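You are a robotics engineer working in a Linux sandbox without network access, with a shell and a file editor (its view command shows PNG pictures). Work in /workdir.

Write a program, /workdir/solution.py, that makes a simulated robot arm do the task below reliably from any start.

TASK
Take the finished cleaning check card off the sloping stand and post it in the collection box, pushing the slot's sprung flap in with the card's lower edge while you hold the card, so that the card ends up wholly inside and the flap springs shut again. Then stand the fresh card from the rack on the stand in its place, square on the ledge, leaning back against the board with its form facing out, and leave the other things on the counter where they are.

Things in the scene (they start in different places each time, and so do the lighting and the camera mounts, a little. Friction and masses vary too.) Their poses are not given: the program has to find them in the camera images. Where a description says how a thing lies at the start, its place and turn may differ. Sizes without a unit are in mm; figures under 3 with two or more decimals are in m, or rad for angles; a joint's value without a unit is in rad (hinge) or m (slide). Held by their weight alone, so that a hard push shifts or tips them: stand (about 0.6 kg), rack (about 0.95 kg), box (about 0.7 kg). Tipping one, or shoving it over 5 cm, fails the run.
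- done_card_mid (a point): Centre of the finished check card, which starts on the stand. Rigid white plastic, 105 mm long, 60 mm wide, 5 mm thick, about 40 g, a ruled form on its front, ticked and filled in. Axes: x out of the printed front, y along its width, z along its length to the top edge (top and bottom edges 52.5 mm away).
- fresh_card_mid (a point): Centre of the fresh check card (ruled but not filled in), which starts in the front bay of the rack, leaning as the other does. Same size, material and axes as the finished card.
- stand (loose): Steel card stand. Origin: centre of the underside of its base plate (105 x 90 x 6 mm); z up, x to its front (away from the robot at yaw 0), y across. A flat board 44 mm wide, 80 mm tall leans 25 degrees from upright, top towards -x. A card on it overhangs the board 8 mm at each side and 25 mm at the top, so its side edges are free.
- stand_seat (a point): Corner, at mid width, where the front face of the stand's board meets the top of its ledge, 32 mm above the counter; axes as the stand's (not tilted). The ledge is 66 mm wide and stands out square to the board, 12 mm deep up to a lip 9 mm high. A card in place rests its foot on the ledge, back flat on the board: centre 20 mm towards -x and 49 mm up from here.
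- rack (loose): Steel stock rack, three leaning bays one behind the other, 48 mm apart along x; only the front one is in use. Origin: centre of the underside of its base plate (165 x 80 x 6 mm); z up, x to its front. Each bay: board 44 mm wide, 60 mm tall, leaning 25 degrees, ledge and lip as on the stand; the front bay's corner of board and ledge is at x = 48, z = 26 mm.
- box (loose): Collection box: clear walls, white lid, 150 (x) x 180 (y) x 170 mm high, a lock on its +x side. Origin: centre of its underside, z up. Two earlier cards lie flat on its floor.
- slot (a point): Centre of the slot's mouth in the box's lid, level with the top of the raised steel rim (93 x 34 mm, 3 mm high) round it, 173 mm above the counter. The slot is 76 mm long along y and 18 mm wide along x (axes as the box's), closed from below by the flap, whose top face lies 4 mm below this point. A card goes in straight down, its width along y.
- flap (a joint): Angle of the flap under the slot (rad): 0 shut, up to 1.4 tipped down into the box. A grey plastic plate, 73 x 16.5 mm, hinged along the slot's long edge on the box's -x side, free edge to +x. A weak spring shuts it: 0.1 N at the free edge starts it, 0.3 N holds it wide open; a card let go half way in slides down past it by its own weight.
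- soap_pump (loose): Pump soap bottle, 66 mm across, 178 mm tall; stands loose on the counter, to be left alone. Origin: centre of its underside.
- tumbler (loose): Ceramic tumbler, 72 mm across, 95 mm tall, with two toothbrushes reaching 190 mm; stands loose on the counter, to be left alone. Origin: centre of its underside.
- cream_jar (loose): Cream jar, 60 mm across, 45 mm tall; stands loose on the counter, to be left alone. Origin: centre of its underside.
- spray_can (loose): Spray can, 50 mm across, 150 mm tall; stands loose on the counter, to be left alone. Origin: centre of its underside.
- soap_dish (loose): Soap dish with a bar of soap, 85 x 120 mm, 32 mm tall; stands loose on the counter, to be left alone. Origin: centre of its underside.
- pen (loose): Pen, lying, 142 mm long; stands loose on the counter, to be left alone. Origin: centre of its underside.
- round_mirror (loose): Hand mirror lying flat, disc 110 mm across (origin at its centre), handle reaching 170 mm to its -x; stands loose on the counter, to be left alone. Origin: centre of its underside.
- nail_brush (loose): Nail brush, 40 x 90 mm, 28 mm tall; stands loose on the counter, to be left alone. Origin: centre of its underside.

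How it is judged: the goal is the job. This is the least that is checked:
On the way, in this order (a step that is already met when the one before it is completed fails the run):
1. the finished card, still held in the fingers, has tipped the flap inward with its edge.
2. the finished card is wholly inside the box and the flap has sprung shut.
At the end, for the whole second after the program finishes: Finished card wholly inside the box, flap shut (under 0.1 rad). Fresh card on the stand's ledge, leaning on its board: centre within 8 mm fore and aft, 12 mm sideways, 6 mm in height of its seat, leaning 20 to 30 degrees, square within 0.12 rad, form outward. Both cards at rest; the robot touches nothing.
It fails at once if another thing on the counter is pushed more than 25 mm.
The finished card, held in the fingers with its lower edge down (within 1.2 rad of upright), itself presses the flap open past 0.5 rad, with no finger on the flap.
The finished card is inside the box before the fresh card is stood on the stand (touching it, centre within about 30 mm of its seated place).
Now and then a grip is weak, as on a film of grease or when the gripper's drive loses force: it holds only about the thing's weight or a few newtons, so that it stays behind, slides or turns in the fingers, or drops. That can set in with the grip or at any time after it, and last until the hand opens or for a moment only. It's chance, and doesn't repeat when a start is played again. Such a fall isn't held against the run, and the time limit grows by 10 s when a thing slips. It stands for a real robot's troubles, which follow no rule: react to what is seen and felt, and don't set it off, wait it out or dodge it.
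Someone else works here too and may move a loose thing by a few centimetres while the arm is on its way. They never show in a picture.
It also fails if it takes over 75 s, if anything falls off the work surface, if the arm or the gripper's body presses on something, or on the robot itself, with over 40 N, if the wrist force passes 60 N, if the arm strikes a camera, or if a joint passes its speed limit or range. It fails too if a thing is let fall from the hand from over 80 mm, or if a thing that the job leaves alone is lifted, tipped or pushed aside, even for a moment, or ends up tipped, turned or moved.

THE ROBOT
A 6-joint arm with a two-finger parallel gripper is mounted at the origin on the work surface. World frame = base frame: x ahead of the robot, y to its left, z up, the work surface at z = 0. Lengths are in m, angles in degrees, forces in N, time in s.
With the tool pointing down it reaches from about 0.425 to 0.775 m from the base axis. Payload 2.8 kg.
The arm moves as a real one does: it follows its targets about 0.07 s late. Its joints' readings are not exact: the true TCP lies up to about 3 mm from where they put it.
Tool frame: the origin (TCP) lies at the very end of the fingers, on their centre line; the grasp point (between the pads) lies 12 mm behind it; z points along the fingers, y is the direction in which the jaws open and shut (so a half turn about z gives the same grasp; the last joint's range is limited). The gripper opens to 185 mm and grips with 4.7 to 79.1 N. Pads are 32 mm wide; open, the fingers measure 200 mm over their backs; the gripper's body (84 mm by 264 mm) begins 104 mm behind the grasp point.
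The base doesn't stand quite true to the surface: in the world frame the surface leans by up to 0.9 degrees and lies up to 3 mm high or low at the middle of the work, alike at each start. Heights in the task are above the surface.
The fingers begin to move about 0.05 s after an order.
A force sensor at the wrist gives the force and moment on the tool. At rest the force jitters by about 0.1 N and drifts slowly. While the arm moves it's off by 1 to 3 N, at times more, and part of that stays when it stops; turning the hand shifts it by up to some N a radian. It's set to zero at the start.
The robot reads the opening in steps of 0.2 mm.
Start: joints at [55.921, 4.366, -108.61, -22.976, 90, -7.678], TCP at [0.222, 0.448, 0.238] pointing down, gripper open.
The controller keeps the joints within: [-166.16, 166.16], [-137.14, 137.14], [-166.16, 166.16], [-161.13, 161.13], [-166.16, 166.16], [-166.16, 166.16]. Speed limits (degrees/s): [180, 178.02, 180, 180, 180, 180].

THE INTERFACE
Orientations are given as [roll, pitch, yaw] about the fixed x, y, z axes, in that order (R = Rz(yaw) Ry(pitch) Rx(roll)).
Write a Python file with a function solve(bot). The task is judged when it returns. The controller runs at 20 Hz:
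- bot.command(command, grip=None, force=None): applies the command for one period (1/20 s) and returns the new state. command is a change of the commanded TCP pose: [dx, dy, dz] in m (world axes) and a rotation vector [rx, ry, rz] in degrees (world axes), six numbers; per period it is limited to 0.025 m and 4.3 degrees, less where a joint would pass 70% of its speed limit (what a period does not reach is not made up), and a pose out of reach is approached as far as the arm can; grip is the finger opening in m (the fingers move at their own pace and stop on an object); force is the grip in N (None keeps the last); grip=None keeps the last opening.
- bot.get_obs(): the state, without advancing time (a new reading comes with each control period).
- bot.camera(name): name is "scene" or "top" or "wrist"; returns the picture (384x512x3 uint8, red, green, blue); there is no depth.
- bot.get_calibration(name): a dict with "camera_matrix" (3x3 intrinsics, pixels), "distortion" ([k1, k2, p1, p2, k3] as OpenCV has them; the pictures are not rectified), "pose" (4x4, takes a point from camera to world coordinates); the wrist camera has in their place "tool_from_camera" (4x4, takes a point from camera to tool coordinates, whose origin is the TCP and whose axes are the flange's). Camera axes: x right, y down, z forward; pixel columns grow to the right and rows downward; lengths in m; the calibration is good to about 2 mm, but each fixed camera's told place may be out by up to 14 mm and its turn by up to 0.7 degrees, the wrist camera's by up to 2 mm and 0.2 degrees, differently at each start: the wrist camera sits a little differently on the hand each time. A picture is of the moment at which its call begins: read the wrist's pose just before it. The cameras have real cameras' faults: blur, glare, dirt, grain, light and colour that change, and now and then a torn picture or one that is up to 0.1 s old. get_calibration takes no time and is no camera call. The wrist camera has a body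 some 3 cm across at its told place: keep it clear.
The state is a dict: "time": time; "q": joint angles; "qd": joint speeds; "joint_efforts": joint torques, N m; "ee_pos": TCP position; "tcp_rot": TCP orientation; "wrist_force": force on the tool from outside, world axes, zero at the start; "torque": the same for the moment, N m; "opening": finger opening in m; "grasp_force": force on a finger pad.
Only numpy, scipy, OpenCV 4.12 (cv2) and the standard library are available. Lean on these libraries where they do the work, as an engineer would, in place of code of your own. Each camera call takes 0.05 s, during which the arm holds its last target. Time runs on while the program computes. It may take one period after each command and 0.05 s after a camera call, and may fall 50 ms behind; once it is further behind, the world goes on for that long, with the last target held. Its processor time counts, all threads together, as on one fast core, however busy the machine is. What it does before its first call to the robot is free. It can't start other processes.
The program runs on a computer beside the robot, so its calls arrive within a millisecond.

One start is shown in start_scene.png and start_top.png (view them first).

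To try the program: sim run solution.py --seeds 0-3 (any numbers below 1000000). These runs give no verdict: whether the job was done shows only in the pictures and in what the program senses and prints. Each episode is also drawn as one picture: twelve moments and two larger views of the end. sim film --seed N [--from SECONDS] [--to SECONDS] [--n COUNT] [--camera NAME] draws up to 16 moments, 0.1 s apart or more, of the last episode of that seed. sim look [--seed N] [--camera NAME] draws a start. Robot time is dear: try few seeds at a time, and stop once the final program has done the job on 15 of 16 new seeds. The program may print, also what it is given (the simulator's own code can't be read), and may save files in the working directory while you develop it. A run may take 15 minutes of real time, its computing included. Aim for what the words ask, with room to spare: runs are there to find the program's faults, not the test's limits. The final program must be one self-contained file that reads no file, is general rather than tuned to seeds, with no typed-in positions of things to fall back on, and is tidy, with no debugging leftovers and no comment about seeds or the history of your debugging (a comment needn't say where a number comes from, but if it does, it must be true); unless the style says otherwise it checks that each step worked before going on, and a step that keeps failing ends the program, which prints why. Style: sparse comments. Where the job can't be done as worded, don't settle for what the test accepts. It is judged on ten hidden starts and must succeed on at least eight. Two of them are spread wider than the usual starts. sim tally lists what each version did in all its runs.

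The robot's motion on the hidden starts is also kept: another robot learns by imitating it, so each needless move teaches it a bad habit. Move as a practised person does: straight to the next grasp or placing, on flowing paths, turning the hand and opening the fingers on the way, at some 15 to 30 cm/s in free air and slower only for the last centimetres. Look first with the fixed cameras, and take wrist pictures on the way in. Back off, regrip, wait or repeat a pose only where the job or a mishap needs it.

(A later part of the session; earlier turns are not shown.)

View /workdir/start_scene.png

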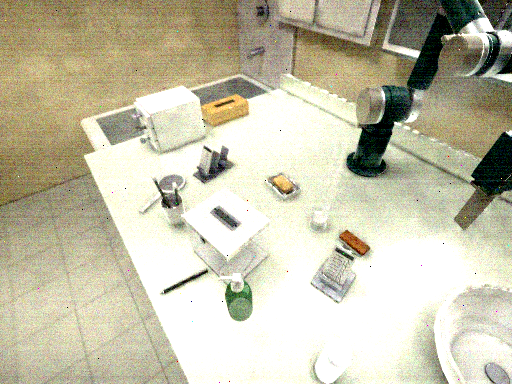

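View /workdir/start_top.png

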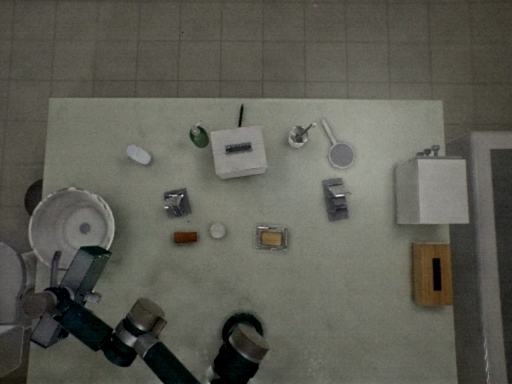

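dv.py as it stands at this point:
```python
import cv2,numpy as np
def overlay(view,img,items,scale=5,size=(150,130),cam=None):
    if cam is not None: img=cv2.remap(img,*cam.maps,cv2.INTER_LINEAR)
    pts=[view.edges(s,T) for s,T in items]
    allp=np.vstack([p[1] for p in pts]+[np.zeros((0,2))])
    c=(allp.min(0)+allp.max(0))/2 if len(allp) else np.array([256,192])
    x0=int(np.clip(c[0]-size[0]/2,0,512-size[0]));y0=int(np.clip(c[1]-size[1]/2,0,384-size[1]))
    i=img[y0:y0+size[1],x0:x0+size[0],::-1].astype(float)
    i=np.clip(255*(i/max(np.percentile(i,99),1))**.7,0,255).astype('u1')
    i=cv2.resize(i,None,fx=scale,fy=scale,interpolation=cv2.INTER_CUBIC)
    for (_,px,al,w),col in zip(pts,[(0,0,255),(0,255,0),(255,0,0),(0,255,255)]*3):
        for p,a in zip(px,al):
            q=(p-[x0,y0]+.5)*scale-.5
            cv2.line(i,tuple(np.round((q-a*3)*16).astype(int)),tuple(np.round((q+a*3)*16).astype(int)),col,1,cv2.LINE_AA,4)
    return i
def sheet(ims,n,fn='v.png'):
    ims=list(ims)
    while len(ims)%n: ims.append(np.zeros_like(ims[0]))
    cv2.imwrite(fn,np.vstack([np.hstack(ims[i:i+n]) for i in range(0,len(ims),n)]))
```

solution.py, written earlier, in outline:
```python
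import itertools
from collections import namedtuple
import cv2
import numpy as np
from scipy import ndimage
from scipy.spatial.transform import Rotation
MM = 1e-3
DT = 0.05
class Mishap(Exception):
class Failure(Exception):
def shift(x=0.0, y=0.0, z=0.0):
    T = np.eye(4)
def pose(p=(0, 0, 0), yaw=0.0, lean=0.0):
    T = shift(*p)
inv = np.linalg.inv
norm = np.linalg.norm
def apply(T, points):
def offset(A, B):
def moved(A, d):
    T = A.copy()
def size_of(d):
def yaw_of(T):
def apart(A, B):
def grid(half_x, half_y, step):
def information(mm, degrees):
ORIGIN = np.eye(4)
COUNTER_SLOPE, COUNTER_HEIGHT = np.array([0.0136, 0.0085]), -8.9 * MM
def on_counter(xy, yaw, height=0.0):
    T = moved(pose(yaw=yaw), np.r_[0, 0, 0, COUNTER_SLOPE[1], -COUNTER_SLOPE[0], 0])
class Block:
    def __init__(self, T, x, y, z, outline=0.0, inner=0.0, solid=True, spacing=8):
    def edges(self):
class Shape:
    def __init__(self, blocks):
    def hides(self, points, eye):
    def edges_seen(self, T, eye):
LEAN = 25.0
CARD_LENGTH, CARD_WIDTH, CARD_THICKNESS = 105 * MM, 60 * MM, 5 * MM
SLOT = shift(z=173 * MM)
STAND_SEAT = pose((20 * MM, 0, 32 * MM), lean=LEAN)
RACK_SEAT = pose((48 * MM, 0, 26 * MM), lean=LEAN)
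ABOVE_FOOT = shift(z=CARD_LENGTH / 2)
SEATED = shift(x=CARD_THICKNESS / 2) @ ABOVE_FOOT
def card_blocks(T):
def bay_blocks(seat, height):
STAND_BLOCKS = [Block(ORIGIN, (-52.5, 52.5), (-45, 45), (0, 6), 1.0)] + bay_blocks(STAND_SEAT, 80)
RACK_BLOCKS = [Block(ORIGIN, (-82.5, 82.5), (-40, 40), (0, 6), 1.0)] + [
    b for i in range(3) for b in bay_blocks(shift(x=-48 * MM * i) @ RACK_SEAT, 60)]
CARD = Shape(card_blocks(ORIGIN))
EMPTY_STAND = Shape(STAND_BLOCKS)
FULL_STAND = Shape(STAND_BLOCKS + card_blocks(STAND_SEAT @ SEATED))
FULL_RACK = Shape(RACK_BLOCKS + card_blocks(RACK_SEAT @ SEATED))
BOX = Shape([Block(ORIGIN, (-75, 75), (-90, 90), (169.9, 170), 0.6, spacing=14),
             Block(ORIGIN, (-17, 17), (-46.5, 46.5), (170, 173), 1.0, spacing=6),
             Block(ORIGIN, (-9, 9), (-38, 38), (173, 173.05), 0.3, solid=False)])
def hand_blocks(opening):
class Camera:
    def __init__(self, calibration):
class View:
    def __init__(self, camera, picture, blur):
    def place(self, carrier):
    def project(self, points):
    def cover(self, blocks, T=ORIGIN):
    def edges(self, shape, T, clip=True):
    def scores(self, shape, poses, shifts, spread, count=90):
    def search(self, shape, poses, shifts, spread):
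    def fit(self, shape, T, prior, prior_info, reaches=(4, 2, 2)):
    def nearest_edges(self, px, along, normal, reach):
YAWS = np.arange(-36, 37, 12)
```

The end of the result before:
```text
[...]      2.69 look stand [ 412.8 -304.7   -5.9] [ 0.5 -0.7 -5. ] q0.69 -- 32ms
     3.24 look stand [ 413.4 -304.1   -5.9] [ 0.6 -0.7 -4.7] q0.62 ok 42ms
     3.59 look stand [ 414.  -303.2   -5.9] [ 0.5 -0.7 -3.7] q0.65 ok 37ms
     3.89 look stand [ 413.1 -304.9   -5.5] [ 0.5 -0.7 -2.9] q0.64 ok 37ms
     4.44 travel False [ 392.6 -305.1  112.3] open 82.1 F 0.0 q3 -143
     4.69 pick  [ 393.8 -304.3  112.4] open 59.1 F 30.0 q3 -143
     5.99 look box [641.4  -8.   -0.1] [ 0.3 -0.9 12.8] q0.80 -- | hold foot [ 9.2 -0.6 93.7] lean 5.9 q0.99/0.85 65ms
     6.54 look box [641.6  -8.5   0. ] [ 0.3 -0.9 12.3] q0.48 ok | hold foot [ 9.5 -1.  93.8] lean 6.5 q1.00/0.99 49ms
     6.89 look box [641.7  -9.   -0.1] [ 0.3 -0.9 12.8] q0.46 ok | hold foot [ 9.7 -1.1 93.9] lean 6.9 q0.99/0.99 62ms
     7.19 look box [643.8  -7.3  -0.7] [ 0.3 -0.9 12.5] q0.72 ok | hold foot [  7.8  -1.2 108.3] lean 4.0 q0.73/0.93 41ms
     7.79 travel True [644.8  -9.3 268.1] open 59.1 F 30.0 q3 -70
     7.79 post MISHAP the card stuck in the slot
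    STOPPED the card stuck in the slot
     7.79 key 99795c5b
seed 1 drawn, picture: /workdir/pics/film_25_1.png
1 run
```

```bash
cd /workdir; cat > show.py <<'E'
import sys,pickle; from solution import *; import solution as S; from dv import *
def tool(o):
    T=shift(*o['ee_pos']);T[:3,:3]=Rotation.from_euler('xyz',o['tcp_rot'],degrees=True).as_matrix();return T
if __name__=='__main__':
    d=pickle.load(open(f'data/run_{sys.argv[1]}.pkl','rb'));cam=Camera(d['cal']['wrist']);ims=[]
    P=[p for p in d['pics'] if p['name']=='wrist']
    if len(sys.argv)>2: P=[p for p in P if float(sys.argv[2])<=p['obs']['time']<=float(sys.argv[3])]
    for p in P:
        v=View(cam,p['im'],1.);v.cover(hand_blocks(p['obs']['opening']));T=tool(p['obs']);v.place(T);it=[]
        if p.get('thing'): it.append((getattr(S,p['thing'][3]),p['thing'][1]))
        if p.get('hold') is not None: it.append((CARD,T@p['hold']))
        sc=(3,(200,170)) if len(P)<=9 else (2.2,(200,170))
        i=overlay(v,p['im'],it,*sc,cam);cv2.putText(i,'%.2f'%p['obs']['time'],(5,20),0,.6,(255,0,0),2);ims.append(i)
    sheet(ims,3 if len(P)<=9 else 4)
E
cat > lg.py <<'E'
import sys,pickle,numpy as np
np.set_printoptions(precision=1,suppress=True,linewidth=200)
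d=pickle.load(open(f'data/run_{sys.argv[1]}.pkl','rb'))
tp=d['log'][0][3]['ee_pos'].copy();pv=None
for c,g,f,o in d['log']:
    tp+=c[:3]
    if float(sys.argv[2])<=o['time']<=float(sys.argv[3]): print('%.2f'%o['time'],c[:3]*1e3,c[3:],'pos',o['ee_pos']*1e3,'err',(tp-o['ee_pos'])*1e3,'v%.0f'%(np.linalg.norm(o['ee_pos']-pv['ee_pos'])/(o['time']-pv['time'])*1e3 if pv else 0),'F',o['wrist_force'],'%.1f %.1f'%(o['opening']*1e3,o['grasp_force']))
    pv=o
E
python3 show.py 1; python3 lg.py 1 0 8
```

View /workdir/v.png

```text
0.54 [ 0.1 -0.3 -0. ] [-0. -0. -0.] pos [222.  447.4 237.7] err [ 0.1 -0.3 -0. ] v0 F [ 0.1  0.1 -0.3] 184.6 0.0
0.59 [ 0.2 -1.1 -0. ] [-0.  -0.  -0.1] pos [222.1 447.5 238.1] err [ 0.3 -1.4 -0.4] v6 F [ 0.  -0.  -0.5] 180.5 0.0
0.64 [ 0.5 -2.5 -0.1] [-0.  -0.1 -0.2] pos [222.1 447.3 238.8] err [ 0.8 -3.8 -1.2] v14 F [-0.   1.   0.4] 173.0 0.0
0.69 [ 0.9 -4.2 -0.2] [-0.  -0.1 -0.4] pos [222.1 445.7 239. ] err [ 1.6 -6.3 -1.6] v32 F [-0.2  1.3 -0.3] 164.2 0.0
0.74 [ 1.2 -5.9 -0.2] [-0.  -0.2 -0.5] pos [222.8 442.2 238.8] err [ 2.2 -8.7 -1.6] v71 F [-0.3  1.7 -0.3] 155.0 0.0
0.79 [ 1.6 -7.6 -0.3] [-0.  -0.2 -0.7] pos [224.  436.6 238.4] err [  2.6 -10.7  -1.4] v116 F [-0.2  1.4  0. ] 145.7 0.0
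0.84 [ 2.  -9.3 -0.4] [-0.  -0.3 -0.9] pos [225.4 429.2 237.8] err [  3.1 -12.6  -1.3] v150 F [-0.3  1.1  0.2] 136.3 0.0
0.89 [  2.3 -11.   -0.4] [ 0.  -0.3 -1. ] pos [227.3 420.3 237.5] err [  3.5 -14.7  -1.3] v182 F [-0.2  1.  -0. ] 127.0 0.0
0.94 [  2.6 -12.3  -0.5] [ 0.  -0.4 -1.1] pos [229.6 409.9 237.1] err [  3.8 -16.5  -1.4] v214 F [-0.5  1.6 -0.1] 117.6 0.0
0.99 [  2.7 -12.9  -0.5] [ 0.  -0.4 -1.2] pos [232.1 398.  236.7] err [  4.  -17.5  -1.5] v243 F [-0.   0.5  0.1] 108.1 0.0
1.04 [  2.7 -13.   -0.5] [ 0.  -0.4 -1.2] pos [234.8 385.1 236.3] err [  4.1 -17.7  -1.6] v262 F [-0.5 -0.   0.9] 98.7 0.0
1.09 [  2.7 -13.   -0.5] [ 0.  -0.4 -1.2] pos [237.5 371.9 235.8] err [  4.2 -17.6  -1.6] v269 F [-1.   0.5  0.1] 89.6 0.0
1.14 [  2.7 -13.   -0.5] [ 0.  -0.4 -1.2] pos [240.2 358.8 235.4] err [  4.2 -17.4  -1.7] v269 F [-1.2  0.1 -0.8] 84.5 0.0
1.19 [  2.7 -13.   -0.5] [ 0.1 -0.4 -1.2] pos [243.  345.7 235. ] err [  4.1 -17.4  -1.8] v267 F [-0.7 -0.  -0.4] 82.8 0.0
1.24 [  2.7 -13.   -0.5] [ 0.1 -0.4 -1.2] pos [245.8 332.7 234.5] err [  4.1 -17.4  -1.8] v266 F [-0.5 -0.  -0.2] 82.3 0.0
1.29 [  2.7 -13.   -0.5] [ 0.1 -0.4 -1.2] pos [248.5 319.7 234. ] err [  4.1 -17.4  -1.8] v266 F [-0.5 -0.1  1. ] 82.1 0.0
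1.34 [  2.7 -13.   -0.5] [ 0.1 -0.4 -1.2] pos [251.3 306.7 233.5] err [  4.  -17.4  -1.8] v266 F [ 0.1 -0.   0.6] 82.1 0.0
1.39 [  2.7 -13.   -0.5] [ 0.1 -0.4 -1.2] pos [254.  293.7 233. ] err [  4.  -17.4  -1.8] v266 F [ 0.2  0.3 -0.1] 82.1 0.0
1.44 [  2.7 -13.   -0.5] [ 0.1 -0.4 -1.2] pos [256.8 280.7 232.5] err [  4.  -17.5  -1.8] v266 F [ 0.9  0.4 -0.6] 82.1 0.0
1.49 [  2.7 -13.   -0.5] [ 0.1 -0.4 -1.2] pos [259.5 267.7 232. ] err [  4.  -17.5  -1.8] v266 F [-0.6  0.3  0.3] 82.1 0.0
1.54 [  2.7 -13.   -0.5] [ 0.1 -0.4 -1.2] pos [262.3 254.7 231.5] err [  4.  -17.5  -1.8] v266 F [-0.5  0.1  0.3] 82.1 0.0
1.59 [  2.7 -13.   -0.5] [ 0.1 -0.4 -1.2] pos [265.  241.7 231. ] err [  4.  -17.5  -1.8] v266 F [-1.2  1.1 -0.6] 82.1 0.0
1.64 [  2.7 -13.   -0.5] [ 0.1 -0.4 -1.2] pos [267.8 228.7 230.5] err [  4.  -17.6  -1.8] v266 F [-1.4  1.2 -0.4] 82.1 0.0
1.69 [  2.7 -13.   -0.5] [ 0.1 -0.4 -1.2] pos [270.6 215.7 230.1] err [  4.  -17.6  -1.8] v266 F [-1.  -0.3 -0.1] 82.1 0.0
1.74 [  2.7 -13.   -0.5] [ 0.1 -0.4 -1.2] pos [273.4 202.6 229.6] err [  3.9 -17.5  -1.8] v268 F [-1.5  0.1 -0.5] 82.1 0.0
1.79 [  2.7 -13.   -0.5] [ 0.1 -0.4 -1.2] pos [276.3 189.3 229.1] err [  3.7 -17.3  -1.8] v272 F [-1.8  0.7  0.4] 82.1 0.0
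1.84 [  2.7 -13.   -0.5] [ 0.2 -0.4 -1.2] pos [279.2 175.8 228.7] err [  3.5 -16.8  -1.9] v276 F [-0.6  0.2  1.4] 82.1 0.0
1.89 [  2.7 -13.   -0.5] [ 0.2 -0.4 -1.2] pos [282.  162.7 228.2] err [  3.4 -16.7  -1.9] v269 F [-1.1 -0.2  0.8] 82.1 0.0
1.94 [  2.7 -13.   -0.5] [ 0.2 -0.4 -1.2] pos [284.8 149.7 227.7] err [  3.5 -16.8  -1.9] v265 F [ 0.2  0.8 -0.3] 82.1 0.0
1.99 [  2.7 -13.   -0.5] [ 0.2 -0.4 -1.2] pos [287.5 136.7 227.2] err [  3.5 -16.8  -1.9] v266 F [-1.2  0.1  0. ] 82.1 0.0
2.04 [  2.7 -13.   -0.5] [ 0.2 -0.4 -1.2] pos [290.2 123.7 226.8] err [  3.5 -16.8  -2. ] v266 F [-1.5  0.1  0.2] 82.1 0.0
2.09 [  2.7 -13.   -0.5] [ 0.2 -0.4 -1.2] pos [293.  110.7 226.3] err [  3.5 -16.8  -2. ] v266 F [-0.6 -0.  -0.3] 82.1 0.0
2.14 [  2.7 -13.   -0.5] [ 0.2 -0.4 -1.2] pos [295.7  97.7 225.8] err [  3.5 -16.8  -2. ] v266 F [-1.   1.2 -0.3] 82.1 0.0
2.19 [  2.7 -13.   -0.5] [ 0.2 -0.4 -1.2] pos [298.5  84.7 225.4] err [  3.5 -16.9  -2.1] v266 F [-0.2  1.  -0.5] 82.1 0.0
2.24 [  2.7 -13.   -0.5] [ 0.2 -0.4 -1.2] pos [301.2  71.7 224.9] err [  3.5 -16.9  -2.1] v266 F [-0.   0.5 -0.4] 82.1 0.0
2.29 [  2.7 -13.   -0.5] [ 0.2 -0.4 -1.2] pos [304.   58.6 224.5] err [  3.5 -16.9  -2.1] v266 F [-0.2  0.3  0.6] 82.1 0.0
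2.34 [  2.7 -13.   -0.5] [ 0.2 -0.4 -1.2] pos [306.7  45.6 224. ] err [  3.4 -16.8  -2.2] v267 F [-1.3  0.5  0.3] 82.1 0.0
2.39 [  2.7 -13.   -0.5] [ 0.2 -0.4 -1.2] pos [309.4  32.6 223.5] err [  3.5 -16.9  -2.2] v266 F [-0.4  0.2  0.3] 82.1 0.0
2.44 [  2.7 -13.   -0.5] [ 0.2 -0.4 -1.2] pos [312.2  19.5 223.6] err [  3.4 -16.8  -2.7] v267 F [-1.9 -0.5 -0.1] 82.1 0.0
2.49 [  2.7 -13.   -0.5] [ 0.3 -0.4 -1.2] pos [315.1   6.5 223.8] err [  3.3 -16.8  -3.4] v267 F [-1.1  0.4  0.1] 82.1 0.0
2.54 [  2.7 -13.   -0.5] [ 0.3 -0.4 -1.2] pos [317.9  -6.6 223.7] err [  3.2 -16.8  -3.8] v267 F [-1.6  0.3  0.2] 82.1 0.0
2.59 [  2.7 -13.   -0.5] [ 0.3 -0.4 -1.2] pos [320.6 -19.6 223.3] err [  3.3 -16.7  -4. ] v267 F [-1.4  0.7 -0. ] 82.1 0.0
2.64 [  4.1 -19.5  -0.7] [ 0.4 -0.6 -1.8] pos [323.6 -33.1 223. ] err [  4.4 -22.8  -4.4] v275 F [-1.4  2.4  0.1] 82.1 0.0
2.74 [  4.1 -19.5  -0.7] [ 0.4 -0.6 -1.8] pos [327.8 -58.  220.8] err [  4.3 -17.5  -2.9] v254 F [-2.6  2.2 -1.2] 82.1 0.0
2.79 [  2.7 -13.   -0.5] [ 0.3 -0.4 -1.2] pos [331.3 -69.8 221.5] err [  3.5 -18.7  -4.1] v247 F [-1.6  1.1  1.9] 82.1 0.0
2.84 [  2.7 -13.   -0.5] [ 0.3 -0.4 -1.2] pos [333.9 -84.  220.6] err [  3.7 -17.5  -3.7] v289 F [-1.1 -1.   0.8] 82.1 0.0
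2.89 [  2.7 -13.   -0.5] [ 0.3 -0.4 -1.2] pos [335.7 -97.  218.4] err [  4.6 -17.6  -2. ] v265 F [-1.9 -0.   0.4] 82.1 0.0
2.94 [  2.7 -13.   -0.5] [ 0.3 -0.4 -1.2] pos [ 337.4 -109.4  216.2] err [  5.6 -18.2  -0.3] v254 F [-2.5 -0.3 -0.3] 82.1 0.0
2.99 [  2.7 -13.   -0.5] [ 0.3 -0.4 -1.2] pos [ 339.8 -122.   215. ] err [  6.  -18.6   0.4] v258 F [-2.6 -0.2 -0.8] 82.1 0.0
3.04 [  2.7 -13.   -0.5] [ 0.3 -0.4 -1.2] pos [ 342.5 -134.9  214.5] err [  6.  -18.7   0.4] v263 F [-2.1 -0.7 -0.7] 82.1 0.0
3.09 [  2.7 -13.   -0.6] [ 0.3 -0.4 -1.2] pos [ 345.3 -147.8  214.2] err [  5.9 -18.8   0.1] v265 F [-2.1  0.  -1.2] 82.1 0.0
3.14 [  2.7 -13.   -0.8] [ 0.3 -0.4 -1.2] pos [ 348.2 -160.8  213.8] err [  5.8 -18.8  -0.4] v266 F [-2.  -0.   0.1] 82.1 0.0
3.19 [  4.1 -19.5  -1.9] [ 0.5 -0.6 -1.7] pos [ 351.3 -174.2  213.4] err [  6.8 -24.9  -1.8] v275 F [-1.8  2.  -1.2] 82.1 0.0
3.29 [  4.1 -19.3  -2.9] [ 0.6 -0.6 -1.7] pos [ 355.9 -198.8  210. ] err [  6.3 -19.7  -1.3] v252 F [-2.1  2.7 -2.6] 82.1 0.0
3.34 [  2.7 -12.8  -2.7] [ 0.4 -0.4 -1.1] pos [ 359.2 -210.5  209.7] err [  5.6 -20.7  -3.7] v245 F [-2.8  1.3  0.3] 82.1 0.0
3.39 [  2.6 -12.5  -3.6] [ 0.4 -0.4 -1.1] pos [ 362.3 -224.6  207.7] err [  5.2 -19.1  -5.3] v291 F [-1.8 -1.1  0.4] 82.1 0.0
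3.44 [  2.5 -11.9  -4.7] [ 0.4 -0.4 -1. ] pos [ 365.1 -237.9  204.4] err [  4.9 -17.7  -6.6] v279 F [-1.8 -1.   1.4] 82.1 0.0
3.49 [  2.2 -10.3  -5.8] [ 0.3 -0.3 -0.9] pos [ 367.7 -250.1  200.1] err [  4.5 -15.8  -8.2] v265 F [-2.1 -1.2 -0.5] 82.1 0.0
3.54 [  2.3 -10.9 -10.3] [ 0.3 -0.3 -0.9] pos [ 370.3 -261.5  195. ] err [  4.2 -15.3 -13.3] v254 F [-3.4 -0.3 -0.1] 82.1 0.0
3.64 [  1.1  -4.9 -11.5] [ 0.2 -0.1 -0.4] pos [ 372.3 -275.6  179.7] err [ 3.3 -6.1 -9.5] v210 F [-2.7 -0.1 -5.6] 82.1 0.0
3.69 [ 1.  -2.2 -7.9] [ 0.  -0.  -0.1] pos [ 375.3 -281.4  176.9] err [  1.2  -2.5 -14.6] v141 F [-2.3 -1.1  2.5] 82.1 0.0
3.74 [ 1.8 -3.5 -7.4] [0. 0. 0.] pos [ 376.9 -284.9  169.9] err [  1.4  -2.5 -15. ] v161 F [-1.8 -0.1  0.7] 82.1 0.0
3.79 [ 2.3 -3.4 -6.3] [0.  0.  0.1] pos [ 377.9 -287.   160.8] err [  2.8  -3.8 -12.3] v186 F [-2.2  0.5 -1. ] 82.1 0.0
3.84 [ 3.1 -5.  -7.5] [0.  0.  0.1] pos [ 379.6 -289.6  152.9] err [  4.2  -6.2 -11.8] v171 F [-2.1 -0.3  0.6] 82.1 0.0
3.94 [ 2.3 -5.6 -5.8] [-0.  -0.   0.3] pos [ 381.2 -292.6  138.3] err [ 4.8 -8.8 -3. ] v150 F [-3.3  1.1 -3.8] 82.1 0.0
3.99 [ 1.1 -2.7 -3.2] [-0.  -0.   0.3] pos [ 383.1 -296.   135.8] err [ 4.1 -8.1 -3.8] v92 F [-2.9  0.5 -0.1] 82.1 0.0
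4.04 [ 1.1 -0.4 -3.2] [-0.  -0.   0.1] pos [ 384.9 -299.9  133.1] err [ 3.3 -4.6 -4.3] v102 F [-2.1 -0.6 -0.6] 82.1 0.0
4.09 [ 1.1 -0.3 -3.2] [-0.  -0.   0.1] pos [ 386.4 -302.1  130.4] err [ 3.  -2.6 -4.9] v76 F [-1.5 -0.3 -0.5] 82.1 0.0
4.14 [ 1.2 -0.2 -3.3] [-0.  -0.   0.1] pos [ 387.3 -303.3  127.6] err [ 3.2 -1.6 -5.3] v64 F [-2.   0.5 -0.3] 82.1 0.0
4.19 [ 1.2 -0.1 -3.3] [-0. -0.  0.] pos [ 388.2 -304.5  124.9] err [ 3.6 -0.5 -5.8] v62 F [-2.7 -0.6 -0.3] 82.1 0.0
4.24 [ 1.2 -0.1 -3.1] [-0. -0.  0.] pos [ 389.3 -305.3  122.1] err [ 3.6  0.3 -6.2] v62 F [-2.3 -0.1 -0.3] 82.1 0.0
4.29 [ 0.9 -0.  -2.4] [-0. -0.  0.] pos [ 390.5 -305.8  119.2] err [ 3.3  0.7 -5.6] v64 F [-2.1  0.1 -0.2] 82.1 0.0
4.34 [ 0.5 -0.  -1.4] [-0. -0.  0.] pos [ 391.5 -305.8  116.3] err [ 2.8  0.7 -4.1] v61 F [-2.2 -0.2 -0.5] 82.1 0.0
4.39 [ 0.2  0.  -0.5] [-0. -0.  0.] pos [ 392.2 -305.5  113.8] err [ 2.3  0.4 -2.1] v52 F [-2.2 -0.1 -0.6] 82.1 0.0
4.44 [ 0.   0.  -0.1] [-0. -0.  0.] pos [ 392.6 -305.1  112.3] err [ 1.9 -0.  -0.7] v31 F [-2.1 -0.3 -0.9] 82.1 0.0
4.49 [0. 0. 0.] [0. 0. 0.] pos [ 392.9 -304.9  112. ] err [ 1.6 -0.2 -0.4] v10 F [-2.2 -0.  -0.7] 82.1 0.0
4.54 [0. 0. 0.] [0. 0. 0.] pos [ 393.2 -304.8  112.2] err [ 1.3 -0.3 -0.6] v7 F [-2.2 -0.2 -0.3] 78.0 0.0
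4.59 [0. 0. 0.] [0. 0. 0.] pos [ 393.5 -304.6  112.3] err [ 1.1 -0.5 -0.7] v7 F [-2.3 -0.1 -0.4] 70.3 0.0
4.64 [0. 0. 0.] [0. 0. 0.] pos [ 393.7 -304.4  112.3] err [ 0.9 -0.7 -0.7] v5 F [-2.4 -0.5  0.1] 61.7 0.1
4.69 [0. 0. 0.] [0. 0. 0.] pos [ 393.8 -304.3  112.4] err [ 0.7 -0.8 -0.8] v4 F [-2.7 -0.1 -0. ] 59.1 30.0
4.74 [-0.1  0.   0.3] [-0.  0. -0.] pos [ 394.  -304.3  112.5] err [ 0.5 -0.8 -0.6] v4 F [-2.1 -0.1 -0.8] 59.1 30.0
4.79 [-0.2  0.   1.1] [0. 0. 0.] pos [ 394.2 -304.5  112.7] err [ 0.  -0.6  0.3] v7 F [-2.4  0.1 -0.7] 59.1 30.0
4.84 [-0.6  0.   2.5] [ 0.  0. -0.] pos [ 394.4 -304.6  113. ] err [-0.7 -0.5  2.5] v7 F [-1.8 -0.5 -0.5] 59.1 30.0
4.89 [-1.   0.   4.2] [ 0.  0. -0.] pos [ 393.9 -303.7  113.4] err [-1.2 -1.3  6.3] v22 F [-2.  -0.3 -2.3] 59.1 30.0
4.94 [-1.2  0.   5.4] [ 0. -0. -0.] pos [ 393.2 -302.7  116. ] err [-1.7 -2.4  9.1] v56 F [-1.9 -0.1 -2.2] 59.1 30.0
4.99 [-1.1  0.   5.9] [-0. -0. -0.] pos [ 392.6 -302.   120.8] err [-2.1 -3.  10.1] v99 F [-2.4 -0.1 -1.4] 59.1 30.0
5.04 [-0.7  0.   5.9] [-0.  0. -0.] pos [ 391.9 -301.9  127.1] err [-2.2 -3.   9.8] v126 F [-2.7  0.4 -1.1] 59.1 30.0
5.09 [-0.3  0.   6.1] [ 0.  0. -0.] pos [ 391.4 -302.1  133.8] err [-2.  -2.9  9.1] v136 F [-2.6  0.2 -0.5] 59.1 30.0
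5.14 [-0.1  0.   6.8] [ 0. -0. -0.] pos [ 391.1 -302.2  140.5] err [-1.8 -2.8  9.3] v133 F [-2.  -0.2 -0.5] 59.1 30.0
5.19 [0.  0.  8.2] [-0.  0.  0.] pos [ 390.9 -302.1  147. ] err [-1.5 -2.9 10.9] v130 F [-2.2 -0.2 -0.7] 59.1 30.0
5.24 [0.1 0.1 9.9] [-0.  0.  0.] pos [ 390.6 -301.7  154.1] err [-1.2 -3.1 13.8] v142 F [-2.2  0.6 -2.5] 59.1 30.0
5.29 [ 0.3  0.4 11.6] [-0.  0.  0.] pos [ 390.4 -301.4  162.6] err [-0.7 -3.  16.8] v172 F [-2.8 -0.5 -2.4] 59.1 30.0
5.34 [ 0.8  1.  12.7] [-0.   0.1  0. ] pos [ 390.4 -301.3  173.3] err [ 0.2 -2.1 18.9] v212 F [-2.8 -0.5 -2.3] 59.1 30.0
5.39 [ 1.4  1.7 13.1] [-0.   0.1  0.1] pos [ 390.9 -301.2  185.9] err [ 1.1 -0.5 19.3] v253 F [-3.6 -1.  -2.6] 59.1 30.0
5.44 [ 2.1  2.6 13. ] [-0.   0.2  0.1] pos [ 392.2 -300.3  199.8] err [ 1.8  1.2 18.5] v279 F [-2.4 -0.5 -1.3] 59.1 30.0
5.49 [ 2.9  3.6 12.6] [-0.1  0.3  0.2] pos [ 394.2 -298.7  213.8] err [ 2.8  3.2 17.1] v285 F [-2.7 -0.7 -0.7] 59.1 30.0
5.54 [ 3.8  4.7 12. ] [-0.1  0.4  0.2] pos [ 396.9 -295.8  227.4] err [ 3.9  5.1 15.5] v283 F [-2.1 -0.9  0.2] 59.1 30.0
5.59 [ 4.7  5.8 11.1] [-0.1  0.5  0.3] pos [ 400.5 -291.7  240.1] err [ 5.   6.8 13.9] v277 F [-2.7 -0.1 -0.6] 59.1 30.0
5.64 [ 5.6  7.  10. ] [-0.1  0.6  0.3] pos [ 404.9 -286.4  251.8] err [ 6.1  8.5 12.2] v272 F [-2.3 -0.5 -0.6] 59.1 30.0
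5.69 [6.4 8.  8.6] [-0.1  0.6  0.4] pos [ 410.3 -279.9  262.3] err [ 7.1  9.9 10.2] v270 F [-3.2 -1.  -0.6] 59.1 30.0
5.74 [7.1 8.8 7.1] [-0.1  0.7  0.4] pos [ 416.6 -272.3  271.5] err [ 8.  11.2  8.2] v269 F [-3.1 -0.2 -0.1] 59.1 30.0
5.79 [7.6 9.4 5.7] [-0.1  0.8  0.4] pos [ 423.6 -263.8  279.2] err [ 8.5 12.   6.2] v269 F [-2.7 -0.2 -0.2] 59.1 30.0
5.84 [7.9 9.8 4.3] [-0.1  0.8  0.5] pos [ 431.1 -254.5  285.4] err [ 8.9 12.6  4.3] v269 F [-2.3 -0.5  0.3] 59.1 30.0
5.89 [ 8.1 10.1  3.1] [-0.1  0.8  0.5] pos [ 438.9 -244.5  290.7] err [ 9.3 12.7  2.1] v274 F [-2.7 -0.3 -0.6] 59.1 30.0
5.94 [12.4 15.5  2.8] [-0.2  1.3  0.7] pos [ 447.1 -234.   295.1] err [13.5 17.6  0.5] v281 F [-4.5 -2.2 -0. ] 59.1 30.0
6.04 [12.7 13.2  1.1] [-0.2  1.4  0.9] pos [ 464.1 -214.1  300.5] err [ 9.2 11.  -3.8] v267 F [-3.4 -2.4  2.4] 59.1 30.0
6.09 [8.5 8.  0.3] [-0.1  1.   0.6] pos [ 470.2 -205.8  299.4] err [11.6 10.6 -2.4] v208 F [-3.7  0.  -1.6] 59.1 30.0
6.14 [8.5 8.6 0.3] [-0.1  1.   0.6] pos [ 479.4 -196.2  299.5] err [10.9  9.7 -2.2] v265 F [-1.4  0.9 -0.5] 59.1 30.0
6.19 [8.5 9.1 0.3] [-0.1  0.9  0.6] pos [ 488.7 -187.5  299.9] err [10.1 10.2 -2.3] v254 F [-1.6  0.7 -0.3] 59.1 30.0
6.24 [8.5 9.5 0.3] [-0.1  0.9  0.6] pos [ 497.4 -178.7  300. ] err [ 9.9 10.8 -2.2] v249 F [-1.9  0.2  0.2] 59.1 30.0
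6.29 [8.4 9.7 0.3] [-0.1  0.9  0.5] pos [ 505.8 -169.3  300.1] err [ 9.9 11.1 -2. ] v252 F [-1.3 -0.5 -0.6] 59.1 30.0
6.34 [8.4 9.8 0.3] [-0.1  0.9  0.5] pos [ 514.2 -159.6  300.2] err [10.  11.3 -1.8] v256 F [-2.6 -0.3 -1.2] 59.1 30.0
6.39 [8.4 9.9 0.3] [-0.1  0.9  0.5] pos [ 522.5 -149.8  300.4] err [10.  11.3 -1.7] v258 F [-2.2  0.5 -0.5] 59.1 30.0
6.44 [ 8.4 10.   0.3] [-0.1  0.9  0.5] pos [ 530.9 -139.8  300.7] err [10.1 11.4 -1.7] v260 F [-1.3  0.1 -0.4] 59.1 30.0
6.49 [12.6 15.   0.4] [-0.1  1.3  0.8] pos [ 539.3 -129.6  300.8] err [14.3 16.1 -1.5] v266 F [-3.3 -2.6 -0.7] 59.1 30.0
6.59 [12.8 14.8  0.5] [-0.1  1.5  0.7] pos [ 557.  -110.4  302.2] err [ 9.5 11.8 -2.4] v261 F [-2.4 -3.1  2. ] 59.1 30.0
6.64 [8.6 9.8 0.3] [-0.1  1.   0.4] pos [ 562.5 -101.5  301. ] err [12.6 12.6 -0.9] v213 F [-4.3 -1.3 -2.1] 59.1 30.0
6.69 [8.6 9.9 0.3] [-0.   1.   0.4] pos [571.9 -90.5 301.6] err [11.8 11.5 -1.2] v289 F [-2.2 -0.6  0.3] 59.1 30.0
6.74 [8.5 9.9 0.3] [-0.   0.9  0.5] pos [581.7 -80.3 302.6] err [10.5 11.3 -1.8] v283 F [-1.1 -1.   0.8] 59.1 30.0
6.79 [8.5 9.9 0.3] [-0.   0.9  0.5] pos [590.6 -70.3 303. ] err [10.1 11.2 -1.9] v267 F [-1.8 -0.2 -1.1] 59.1 30.0
6.84 [12.5 15.3  0.3] [0.  1.3 0.7] pos [598.9 -60.  303. ] err [14.2 16.3 -1.7] v265 F [-3.  -1.7 -1.5] 59.1 30.0
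6.94 [11.3 13.6 -1.2] [-0.   1.3  0.8] pos [617.  -40.8 303.9] err [ 7.5 10.6 -3.9] v264 F [-0.9 -1.6  2.9] 59.1 30.0
6.99 [ 6.1  7.1 -2.6] [-0.   0.7  0.5] pos [621.7 -32.6 302.2] err [ 8.9  9.5 -4.7] v192 F [-3.2 -0.3 -1.6] 59.1 30.0
7.04 [ 4.5  5.3 -4.1] [-0.   0.5  0.4] pos [629.7 -23.8 300.9] err [ 5.4  6.  -7.6] v239 F [0.4 1.8 0.4] 59.1 30.0
7.09 [ 2.9  3.4 -5.2] [0.  0.3 0.2] pos [636.7 -17.4 298.1] err [  1.2   3.  -10. ] v198 F [0.6 1.6 1.1] 59.1 30.0
7.14 [ 1.8  2.1 -7.6] [0.  0.2 0.1] pos [640.7 -13.1 293. ] err [ -1.1   0.9 -12.4] v156 F [2.1 1.6 2.8] 59.1 30.0
7.24 [ 0.3  0.6 -0.6] [ 0.2 -0.8 -0.1] pos [640.8 -10.1 281.5] err [-0.8 -1.6 -1.5] v119 F [-1.8  0.3 -3.9] 59.1 30.0
7.29 [0.  0.3 2.1] [ 0.2 -0.7 -0.1] pos [641.8 -10.2 280. ] err [-1.8 -1.1  2. ] v36 F [ 0.2 -0.7 -1.4] 59.1 30.0
7.34 [0.  0.2 1.5] [ 0.1 -0.5 -0.1] pos [641.   -9.4 279.8] err [-1.  -1.8  3.7] v23 F [-1.5  0.  -1.5] 59.1 30.0
7.39 [ 0.   0.1 -0.5] [ 0.1 -0.3 -0. ] pos [640.2  -8.6 281.2] err [-0.2 -2.4  1.8] v36 F [-2.2 -0.5 -0.7] 59.1 30.0
7.44 [ 0.   0.1 -2.1] [ 0.  -0.2 -0. ] pos [640.5  -8.3 282.9] err [-0.4 -2.6 -2. ] v34 F [-2.1  0.1  0.9] 59.1 30.0
7.49 [ 0.   0.  -2.5] [ 0.  -0.1 -0. ] pos [641.1  -8.4 283. ] err [-1.  -2.5 -4.6] v11 F [-1.5 -0.1  1.2] 59.1 30.0
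7.54 [ 0.   0.  -2.7] [ 0.  -0.1 -0. ] pos [641.1  -8.6 280.9] err [-1.  -2.2 -5.3] v42 F [-1.8 -0.2  0.6] 59.1 30.0
7.59 [ 0.   0.  -3.1] [ 0. -0. -0.] pos [640.8  -8.9 277.6] err [-0.6 -1.9 -5.1] v66 F [-1.4 -0.3 -0.9] 59.1 30.0
7.64 [ 0.  0. -4.] [ 0. -0. -0.] pos [640.6  -9.3 274.3] err [-0.4 -1.6 -5.9] v65 F [-1.5 -0.4 -0.3] 59.1 30.0
7.69 [ 0.1  0.  -5.5] [ 0. -0. -0.] pos [640.8  -9.6 271.2] err [-0.5 -1.2 -8.3] v63 F [-1.4 -0.6 -0. ] 59.1 30.0
7.74 [ 0.1  0.1 -6.6] [ 0. -0. -0.] pos [641.7  -9.8 268.4] err [ -1.4  -0.9 -12. ] v60 F [-2.3  0.7 26.1] 59.1 30.0
7.79 [ 1.4  0.9 12.3] [-0.  -0.5  0. ] pos [644.8  -9.3 268.1] err [-3.1 -0.5  0.6] v63 F [-1.3  2.9 37.5] 59.1 30.0
```

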